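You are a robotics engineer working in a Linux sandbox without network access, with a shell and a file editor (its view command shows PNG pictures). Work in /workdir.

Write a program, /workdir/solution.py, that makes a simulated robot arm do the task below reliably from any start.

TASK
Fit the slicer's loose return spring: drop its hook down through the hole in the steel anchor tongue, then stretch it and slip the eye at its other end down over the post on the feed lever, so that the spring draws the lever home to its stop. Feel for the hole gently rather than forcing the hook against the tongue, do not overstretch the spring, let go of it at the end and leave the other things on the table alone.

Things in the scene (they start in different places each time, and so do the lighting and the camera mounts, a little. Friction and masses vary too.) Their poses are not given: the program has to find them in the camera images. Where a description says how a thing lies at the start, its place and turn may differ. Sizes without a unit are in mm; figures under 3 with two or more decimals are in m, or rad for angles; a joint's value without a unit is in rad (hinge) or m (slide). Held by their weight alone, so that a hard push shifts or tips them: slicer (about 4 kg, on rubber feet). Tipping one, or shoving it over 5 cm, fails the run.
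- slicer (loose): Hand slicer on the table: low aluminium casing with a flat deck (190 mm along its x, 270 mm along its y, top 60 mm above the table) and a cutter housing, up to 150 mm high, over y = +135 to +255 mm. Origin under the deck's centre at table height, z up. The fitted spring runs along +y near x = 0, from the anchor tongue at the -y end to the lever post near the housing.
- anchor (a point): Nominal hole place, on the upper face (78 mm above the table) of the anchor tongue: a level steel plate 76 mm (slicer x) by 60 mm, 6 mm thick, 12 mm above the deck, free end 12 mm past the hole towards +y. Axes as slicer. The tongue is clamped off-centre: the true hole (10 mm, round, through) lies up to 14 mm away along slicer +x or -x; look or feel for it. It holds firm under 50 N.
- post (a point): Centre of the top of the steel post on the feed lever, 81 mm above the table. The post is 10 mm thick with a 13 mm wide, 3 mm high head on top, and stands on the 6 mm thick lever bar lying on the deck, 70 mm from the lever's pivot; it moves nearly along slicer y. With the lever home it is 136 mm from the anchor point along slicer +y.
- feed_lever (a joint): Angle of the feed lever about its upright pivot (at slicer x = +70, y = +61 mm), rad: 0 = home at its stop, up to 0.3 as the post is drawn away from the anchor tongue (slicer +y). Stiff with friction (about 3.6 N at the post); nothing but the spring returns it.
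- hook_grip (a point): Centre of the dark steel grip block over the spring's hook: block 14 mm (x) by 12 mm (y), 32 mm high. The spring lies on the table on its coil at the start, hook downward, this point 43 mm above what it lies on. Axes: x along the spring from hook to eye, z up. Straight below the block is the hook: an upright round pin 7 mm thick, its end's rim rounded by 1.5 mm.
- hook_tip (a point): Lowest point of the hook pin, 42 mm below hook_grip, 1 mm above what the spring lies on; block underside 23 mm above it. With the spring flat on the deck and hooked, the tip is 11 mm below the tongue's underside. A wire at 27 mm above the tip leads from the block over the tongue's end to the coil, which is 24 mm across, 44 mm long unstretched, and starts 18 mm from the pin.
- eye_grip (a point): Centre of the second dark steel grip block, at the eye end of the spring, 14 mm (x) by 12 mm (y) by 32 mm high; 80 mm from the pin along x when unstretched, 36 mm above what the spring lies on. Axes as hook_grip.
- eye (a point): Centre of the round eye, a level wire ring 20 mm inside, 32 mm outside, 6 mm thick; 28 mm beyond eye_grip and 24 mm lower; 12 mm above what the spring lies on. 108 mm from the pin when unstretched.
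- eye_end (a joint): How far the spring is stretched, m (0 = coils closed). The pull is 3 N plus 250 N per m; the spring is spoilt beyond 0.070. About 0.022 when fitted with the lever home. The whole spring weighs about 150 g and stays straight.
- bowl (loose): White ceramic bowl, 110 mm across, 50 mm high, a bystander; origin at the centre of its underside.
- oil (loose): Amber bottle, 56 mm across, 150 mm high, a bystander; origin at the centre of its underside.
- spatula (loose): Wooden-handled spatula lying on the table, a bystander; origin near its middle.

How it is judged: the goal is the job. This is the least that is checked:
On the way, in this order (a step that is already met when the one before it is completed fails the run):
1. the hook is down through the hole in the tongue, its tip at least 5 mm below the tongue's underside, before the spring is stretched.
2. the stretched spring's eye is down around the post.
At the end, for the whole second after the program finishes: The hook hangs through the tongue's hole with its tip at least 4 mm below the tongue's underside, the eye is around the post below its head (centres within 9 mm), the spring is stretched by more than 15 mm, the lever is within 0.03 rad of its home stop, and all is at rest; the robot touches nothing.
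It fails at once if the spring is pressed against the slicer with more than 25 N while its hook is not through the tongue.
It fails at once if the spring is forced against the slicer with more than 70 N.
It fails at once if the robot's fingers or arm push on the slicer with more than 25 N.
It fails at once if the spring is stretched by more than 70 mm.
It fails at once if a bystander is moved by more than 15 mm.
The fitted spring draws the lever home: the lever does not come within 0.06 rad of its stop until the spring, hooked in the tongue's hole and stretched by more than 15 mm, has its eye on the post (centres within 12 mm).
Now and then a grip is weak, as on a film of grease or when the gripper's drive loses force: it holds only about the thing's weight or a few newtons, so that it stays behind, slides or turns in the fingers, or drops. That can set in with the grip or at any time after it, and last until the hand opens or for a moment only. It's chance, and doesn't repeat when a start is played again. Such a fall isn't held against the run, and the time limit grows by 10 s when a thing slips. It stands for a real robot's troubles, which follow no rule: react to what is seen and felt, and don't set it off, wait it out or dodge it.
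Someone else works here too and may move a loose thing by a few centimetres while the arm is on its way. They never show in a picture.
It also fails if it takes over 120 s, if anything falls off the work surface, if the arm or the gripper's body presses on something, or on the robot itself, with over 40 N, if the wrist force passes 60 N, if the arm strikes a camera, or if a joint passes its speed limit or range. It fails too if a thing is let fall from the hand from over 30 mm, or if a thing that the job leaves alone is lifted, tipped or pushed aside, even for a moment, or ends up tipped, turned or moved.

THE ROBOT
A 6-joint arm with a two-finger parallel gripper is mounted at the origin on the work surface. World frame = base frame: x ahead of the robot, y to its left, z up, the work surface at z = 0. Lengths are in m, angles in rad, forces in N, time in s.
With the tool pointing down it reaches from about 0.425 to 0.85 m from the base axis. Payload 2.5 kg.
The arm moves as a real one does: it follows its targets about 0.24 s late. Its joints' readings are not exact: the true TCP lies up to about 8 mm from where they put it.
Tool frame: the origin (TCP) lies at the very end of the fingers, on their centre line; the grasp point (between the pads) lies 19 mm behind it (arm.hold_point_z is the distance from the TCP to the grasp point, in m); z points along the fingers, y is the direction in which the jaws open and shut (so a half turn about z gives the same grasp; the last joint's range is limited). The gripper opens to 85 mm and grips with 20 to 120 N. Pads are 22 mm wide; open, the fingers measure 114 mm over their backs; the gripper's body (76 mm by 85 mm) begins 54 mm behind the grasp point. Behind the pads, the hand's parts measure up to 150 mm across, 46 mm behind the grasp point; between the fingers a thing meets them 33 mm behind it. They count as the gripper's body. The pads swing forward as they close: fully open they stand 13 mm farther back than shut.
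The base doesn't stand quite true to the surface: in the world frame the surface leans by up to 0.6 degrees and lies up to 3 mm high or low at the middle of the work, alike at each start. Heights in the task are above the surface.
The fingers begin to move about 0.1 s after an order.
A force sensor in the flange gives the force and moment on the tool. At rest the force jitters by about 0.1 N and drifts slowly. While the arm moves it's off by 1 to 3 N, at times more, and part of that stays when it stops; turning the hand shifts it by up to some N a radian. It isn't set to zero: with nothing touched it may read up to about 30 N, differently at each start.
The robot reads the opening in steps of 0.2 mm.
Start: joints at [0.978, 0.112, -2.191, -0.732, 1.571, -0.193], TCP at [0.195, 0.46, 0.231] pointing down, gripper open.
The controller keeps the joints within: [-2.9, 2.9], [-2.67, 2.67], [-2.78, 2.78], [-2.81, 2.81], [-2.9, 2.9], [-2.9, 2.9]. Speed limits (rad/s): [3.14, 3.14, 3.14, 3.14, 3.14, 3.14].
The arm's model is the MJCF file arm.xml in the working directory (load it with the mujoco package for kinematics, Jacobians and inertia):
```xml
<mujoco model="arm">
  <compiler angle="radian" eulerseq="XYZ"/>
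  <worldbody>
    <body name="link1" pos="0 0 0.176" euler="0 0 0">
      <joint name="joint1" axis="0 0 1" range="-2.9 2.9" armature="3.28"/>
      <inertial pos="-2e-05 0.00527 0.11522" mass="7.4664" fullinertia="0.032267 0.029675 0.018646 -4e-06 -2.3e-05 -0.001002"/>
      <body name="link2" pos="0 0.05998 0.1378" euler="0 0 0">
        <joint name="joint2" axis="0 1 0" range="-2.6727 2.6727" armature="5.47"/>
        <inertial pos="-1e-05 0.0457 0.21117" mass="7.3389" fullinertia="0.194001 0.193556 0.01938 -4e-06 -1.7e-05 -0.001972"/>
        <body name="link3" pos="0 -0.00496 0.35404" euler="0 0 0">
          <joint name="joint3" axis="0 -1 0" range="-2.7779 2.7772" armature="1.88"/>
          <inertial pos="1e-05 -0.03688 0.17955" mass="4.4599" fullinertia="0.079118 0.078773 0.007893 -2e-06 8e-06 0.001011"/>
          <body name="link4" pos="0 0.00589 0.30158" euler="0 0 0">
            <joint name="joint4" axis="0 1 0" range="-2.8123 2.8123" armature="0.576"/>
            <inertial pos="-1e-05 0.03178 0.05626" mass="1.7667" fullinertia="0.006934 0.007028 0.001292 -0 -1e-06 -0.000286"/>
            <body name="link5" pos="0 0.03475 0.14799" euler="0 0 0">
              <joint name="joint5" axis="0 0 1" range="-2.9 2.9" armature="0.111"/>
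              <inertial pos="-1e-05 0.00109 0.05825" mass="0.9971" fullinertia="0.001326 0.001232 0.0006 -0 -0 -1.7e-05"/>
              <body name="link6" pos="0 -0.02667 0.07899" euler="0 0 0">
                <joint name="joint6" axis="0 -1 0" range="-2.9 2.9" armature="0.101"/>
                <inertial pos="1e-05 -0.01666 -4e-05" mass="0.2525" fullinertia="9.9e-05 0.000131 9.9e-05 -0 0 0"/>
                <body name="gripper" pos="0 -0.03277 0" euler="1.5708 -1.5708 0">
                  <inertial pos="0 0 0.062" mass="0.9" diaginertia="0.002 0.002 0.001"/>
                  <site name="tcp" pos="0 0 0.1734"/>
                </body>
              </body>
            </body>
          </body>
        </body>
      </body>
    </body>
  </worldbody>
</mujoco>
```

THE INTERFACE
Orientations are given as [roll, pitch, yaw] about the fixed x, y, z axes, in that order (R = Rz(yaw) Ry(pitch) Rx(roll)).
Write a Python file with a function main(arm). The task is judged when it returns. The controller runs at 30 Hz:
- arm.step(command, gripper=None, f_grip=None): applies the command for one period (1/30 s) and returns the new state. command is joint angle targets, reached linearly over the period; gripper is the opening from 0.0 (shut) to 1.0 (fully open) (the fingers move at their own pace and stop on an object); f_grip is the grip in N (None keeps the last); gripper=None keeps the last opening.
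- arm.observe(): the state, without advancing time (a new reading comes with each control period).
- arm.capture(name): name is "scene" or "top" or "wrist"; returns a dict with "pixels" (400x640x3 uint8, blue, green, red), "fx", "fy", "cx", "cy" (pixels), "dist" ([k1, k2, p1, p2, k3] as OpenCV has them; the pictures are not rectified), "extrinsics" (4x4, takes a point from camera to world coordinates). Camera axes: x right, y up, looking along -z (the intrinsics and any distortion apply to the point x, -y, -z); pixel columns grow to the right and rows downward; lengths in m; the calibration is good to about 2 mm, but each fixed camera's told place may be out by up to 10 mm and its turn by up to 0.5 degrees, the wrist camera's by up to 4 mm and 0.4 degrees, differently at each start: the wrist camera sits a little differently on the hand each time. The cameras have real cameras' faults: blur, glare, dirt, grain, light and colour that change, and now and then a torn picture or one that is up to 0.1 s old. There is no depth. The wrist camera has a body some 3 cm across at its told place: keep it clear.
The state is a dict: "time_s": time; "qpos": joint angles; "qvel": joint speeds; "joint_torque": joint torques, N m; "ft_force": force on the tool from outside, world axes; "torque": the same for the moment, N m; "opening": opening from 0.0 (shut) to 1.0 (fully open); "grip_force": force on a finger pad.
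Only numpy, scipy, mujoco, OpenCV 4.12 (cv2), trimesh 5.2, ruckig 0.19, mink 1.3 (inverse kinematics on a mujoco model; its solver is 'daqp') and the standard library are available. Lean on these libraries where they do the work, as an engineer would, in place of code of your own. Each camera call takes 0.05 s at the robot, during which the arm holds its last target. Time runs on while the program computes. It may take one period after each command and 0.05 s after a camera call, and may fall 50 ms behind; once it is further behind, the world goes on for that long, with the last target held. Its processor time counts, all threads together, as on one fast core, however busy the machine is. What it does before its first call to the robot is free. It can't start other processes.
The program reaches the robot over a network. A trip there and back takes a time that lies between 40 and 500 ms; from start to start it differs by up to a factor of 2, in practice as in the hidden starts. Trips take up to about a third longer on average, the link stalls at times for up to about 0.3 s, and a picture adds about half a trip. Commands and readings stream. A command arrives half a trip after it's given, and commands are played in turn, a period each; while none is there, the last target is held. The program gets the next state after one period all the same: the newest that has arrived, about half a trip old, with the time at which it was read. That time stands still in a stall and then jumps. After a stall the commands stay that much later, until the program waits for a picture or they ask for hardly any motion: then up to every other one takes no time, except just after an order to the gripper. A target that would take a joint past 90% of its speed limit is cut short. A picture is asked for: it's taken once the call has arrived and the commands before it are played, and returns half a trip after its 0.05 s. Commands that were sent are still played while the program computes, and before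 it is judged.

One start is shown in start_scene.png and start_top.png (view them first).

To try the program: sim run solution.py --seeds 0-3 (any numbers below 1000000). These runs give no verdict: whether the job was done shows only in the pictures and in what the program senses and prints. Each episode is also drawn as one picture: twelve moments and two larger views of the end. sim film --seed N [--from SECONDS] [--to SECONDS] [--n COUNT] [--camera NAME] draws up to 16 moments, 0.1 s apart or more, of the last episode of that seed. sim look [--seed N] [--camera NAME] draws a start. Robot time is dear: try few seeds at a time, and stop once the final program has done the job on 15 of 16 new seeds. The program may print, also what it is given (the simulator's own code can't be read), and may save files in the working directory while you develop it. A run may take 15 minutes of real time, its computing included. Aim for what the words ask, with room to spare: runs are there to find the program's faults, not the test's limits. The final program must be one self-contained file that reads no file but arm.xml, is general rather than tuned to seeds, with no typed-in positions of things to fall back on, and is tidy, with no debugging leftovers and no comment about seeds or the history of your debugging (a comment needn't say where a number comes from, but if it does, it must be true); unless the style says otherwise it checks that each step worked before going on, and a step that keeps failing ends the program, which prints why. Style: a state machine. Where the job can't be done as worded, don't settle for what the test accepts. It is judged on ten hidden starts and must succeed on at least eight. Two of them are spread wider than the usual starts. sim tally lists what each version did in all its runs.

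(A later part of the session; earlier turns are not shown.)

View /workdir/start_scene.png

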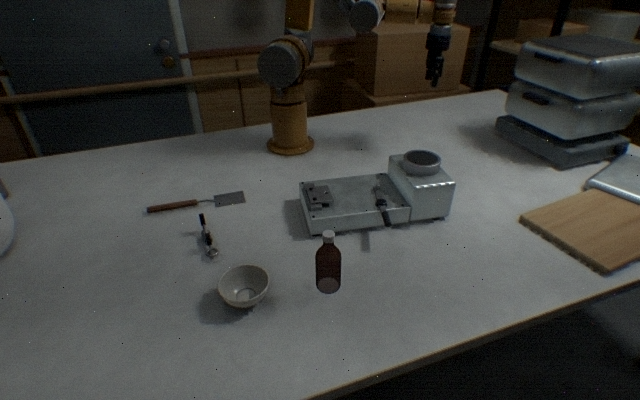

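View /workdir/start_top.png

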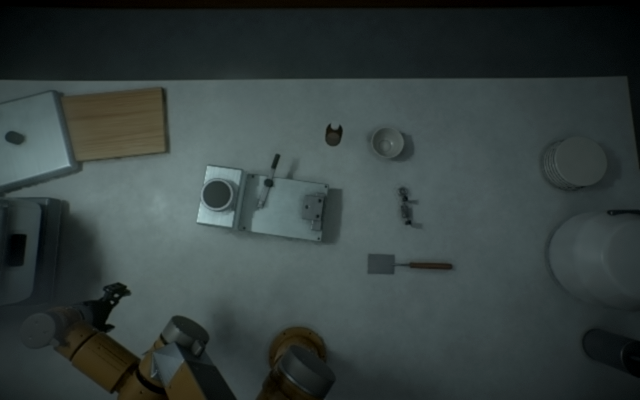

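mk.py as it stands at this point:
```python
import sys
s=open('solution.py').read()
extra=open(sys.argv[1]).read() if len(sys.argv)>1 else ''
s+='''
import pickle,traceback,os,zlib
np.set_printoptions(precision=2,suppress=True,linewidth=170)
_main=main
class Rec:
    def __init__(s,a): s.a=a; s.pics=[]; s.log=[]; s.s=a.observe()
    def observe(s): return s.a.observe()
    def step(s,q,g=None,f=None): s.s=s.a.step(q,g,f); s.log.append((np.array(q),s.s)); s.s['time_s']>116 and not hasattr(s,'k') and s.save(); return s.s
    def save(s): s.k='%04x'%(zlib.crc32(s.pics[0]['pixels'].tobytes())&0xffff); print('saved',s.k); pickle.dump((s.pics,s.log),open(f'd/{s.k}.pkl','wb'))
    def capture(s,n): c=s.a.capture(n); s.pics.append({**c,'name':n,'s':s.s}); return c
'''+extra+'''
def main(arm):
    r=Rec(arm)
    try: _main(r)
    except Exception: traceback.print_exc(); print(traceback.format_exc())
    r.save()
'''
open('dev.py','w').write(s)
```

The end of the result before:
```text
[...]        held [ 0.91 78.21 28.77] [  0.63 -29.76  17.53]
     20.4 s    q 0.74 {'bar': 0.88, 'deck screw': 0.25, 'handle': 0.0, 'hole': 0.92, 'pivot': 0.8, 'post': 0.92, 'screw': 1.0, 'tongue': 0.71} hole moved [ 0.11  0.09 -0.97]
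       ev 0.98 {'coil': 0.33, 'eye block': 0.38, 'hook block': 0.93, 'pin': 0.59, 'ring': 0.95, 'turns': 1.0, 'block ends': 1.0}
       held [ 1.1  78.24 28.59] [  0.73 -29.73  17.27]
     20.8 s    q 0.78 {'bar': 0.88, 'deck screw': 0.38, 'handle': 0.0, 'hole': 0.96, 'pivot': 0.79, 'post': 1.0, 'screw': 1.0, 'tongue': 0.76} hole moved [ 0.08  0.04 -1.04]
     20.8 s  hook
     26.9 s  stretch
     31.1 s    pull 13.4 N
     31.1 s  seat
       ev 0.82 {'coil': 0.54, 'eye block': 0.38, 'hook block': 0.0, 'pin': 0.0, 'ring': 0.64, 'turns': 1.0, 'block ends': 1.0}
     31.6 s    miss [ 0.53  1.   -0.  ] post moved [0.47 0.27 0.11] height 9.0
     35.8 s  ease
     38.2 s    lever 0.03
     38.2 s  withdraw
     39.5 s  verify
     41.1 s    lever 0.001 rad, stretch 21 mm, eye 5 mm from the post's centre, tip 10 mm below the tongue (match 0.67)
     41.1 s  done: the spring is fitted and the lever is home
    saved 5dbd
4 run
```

```bash
cd /workdir; cat > inj.py <<'E'
STATE,DELAY,GAP,DUR=open('inj.txt').read().split()
_say=Job.say; T={}
def say(self,text):
    if text==STATE and 't' not in T: T['t']=self.robot.state['time_s']+float(DELAY)
    _say(self,text)
Job.say=say
_step=Rec.step
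def step(s,q,g=None,f=None):
    t=s.s['time_s']
    if 't' in T and 'on' not in T and t>T['t']: T['on']=t; g=float(GAP)/85; print('INJECT',t)
    elif 'on' in T and 'off' not in T:
        if g is not None: T['off']=1
        elif t>T['on']+float(DUR): T['off']=1; g=0.
    return _step(s,q,g,f)
Rec.step=step
E
cat > go.sh <<'E'
# usage: go.sh seed state delay gap dur
echo "$2 $3 $4 $5" > inj.txt; python mk.py inj.py; sim run dev.py --seeds $1 | grep -v "^ *ev \|^ *held \| q 0\."
E
bash go.sh 8 stretch 3.0 24 0.8; bash go.sh 9 carry 1.2 18 0.6
```

```text
seed 8: ran (48.02 s, 1.77 s of it while the program computed)
  peaks (forces smoothed over 0.04 s; joint_speed as a share of its limit): {'wrist_N': 22.31, 'joint_speed': 0.3}; upsets: ['spring was moved 16 mm at 9.8 s']
  printed:
      0.0 s  survey
      0.0 s  inspect
      4.9 s    tongue +10.3 mm off centre, lever at 0.15 rad
      4.9 s  seek
      8.0 s  approach
     17.3 s  lift
     19.4 s    match 0.96 shift 0.1 tip [ 0.11 78.41 29.67] eye [  0.41 -29.6   18.84] grip 79
     19.4 s  carry
     23.2 s  aim
     26.5 s  hook
     33.0 s  stretch
    INJECT 36.0
     36.6 s    slip: the fingers stand 19 mm apart
     36.6 s  recover
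     37.1 s  slacken
     41.4 s  withdraw
     43.0 s  verify
     44.8 s    lever 0.013 rad, stretch 26 mm, eye 2 mm from the post's centre, tip 11 mm below the tongue (match 0.39)
     45.6 s    lever 0.012 rad, stretch 26 mm, eye 2 mm from the post's centre, tip 11 mm below the tongue (match 0.37)
     46.3 s    lever 0.012 rad, stretch 25 mm, eye 2 mm from the post's centre, tip 11 mm below the tongue (match 0.38)
     46.3 s  stopped: the lever is near home, but the pictures don't confirm that all is in place
    saved 9f9a
seed 8 drawn, picture: /workdir/pics/film_15_8.png
1 run
seed 9: stopped at 120.01 s: out of time (120.01 s, 9.59 s of it while the program computed)
  peaks (forces smoothed over 0.04 s; joint_speed as a share of its limit): {'wrist_N': 18.66, 'joint_speed': 0.7}; upsets: ['spring was moved 22 mm at 11.2 s']
  printed:
      0.0 s  survey
      0.0 s  inspect
      4.8 s    tongue +6.2 mm off centre, lever at 0.23 rad
      4.8 s  seek
      8.3 s  approach
     18.4 s  lift
     20.4 s    match 0.96 shift 0.2 tip [  0.34 -79.21  29.76] eye [ 0.12 28.76 18.49] grip 79
     20.4 s  set_down
     27.9 s  let_go
     29.4 s  seek
     33.5 s  approach
     43.1 s  lift
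     45.1 s    match 0.96 shift 0.1 tip [ 0.   80.24 28.8 ] eye [  0.16 -27.73  17.44] grip 79
     45.1 s  carry
    INJECT 46.3417
     47.6 s    slip: the fingers stand 6 mm apart
     47.6 s  recover
     48.9 s  seek
     53.6 s    no good match (0.52)
     53.6 s  stand_back
     58.1 s  survey
     58.1 s  seek
     63.6 s  approach
     74.8 s  lift
     76.7 s    match 0.86 shift 0.9 tip [ 16.69 -79.62  30.2 ] eye [11.87 28.37 20.26] grip 78
     76.7 s  set_down
     85.1 s  let_go
     86.5 s  seek
     90.4 s  approach
     99.9 s  lift
    102.0 s    match 0.94 shift 0.2 tip [ 0.19 80.17 30.18] eye [ -0.32 -27.76  18.59] grip 79
    102.0 s  carry
    105.6 s  aim
    108.9 s  hook
    115.6 s  stretch
    saved 9056
seed 9 drawn, picture: /workdir/pics/film_16_9.png
1 run
```

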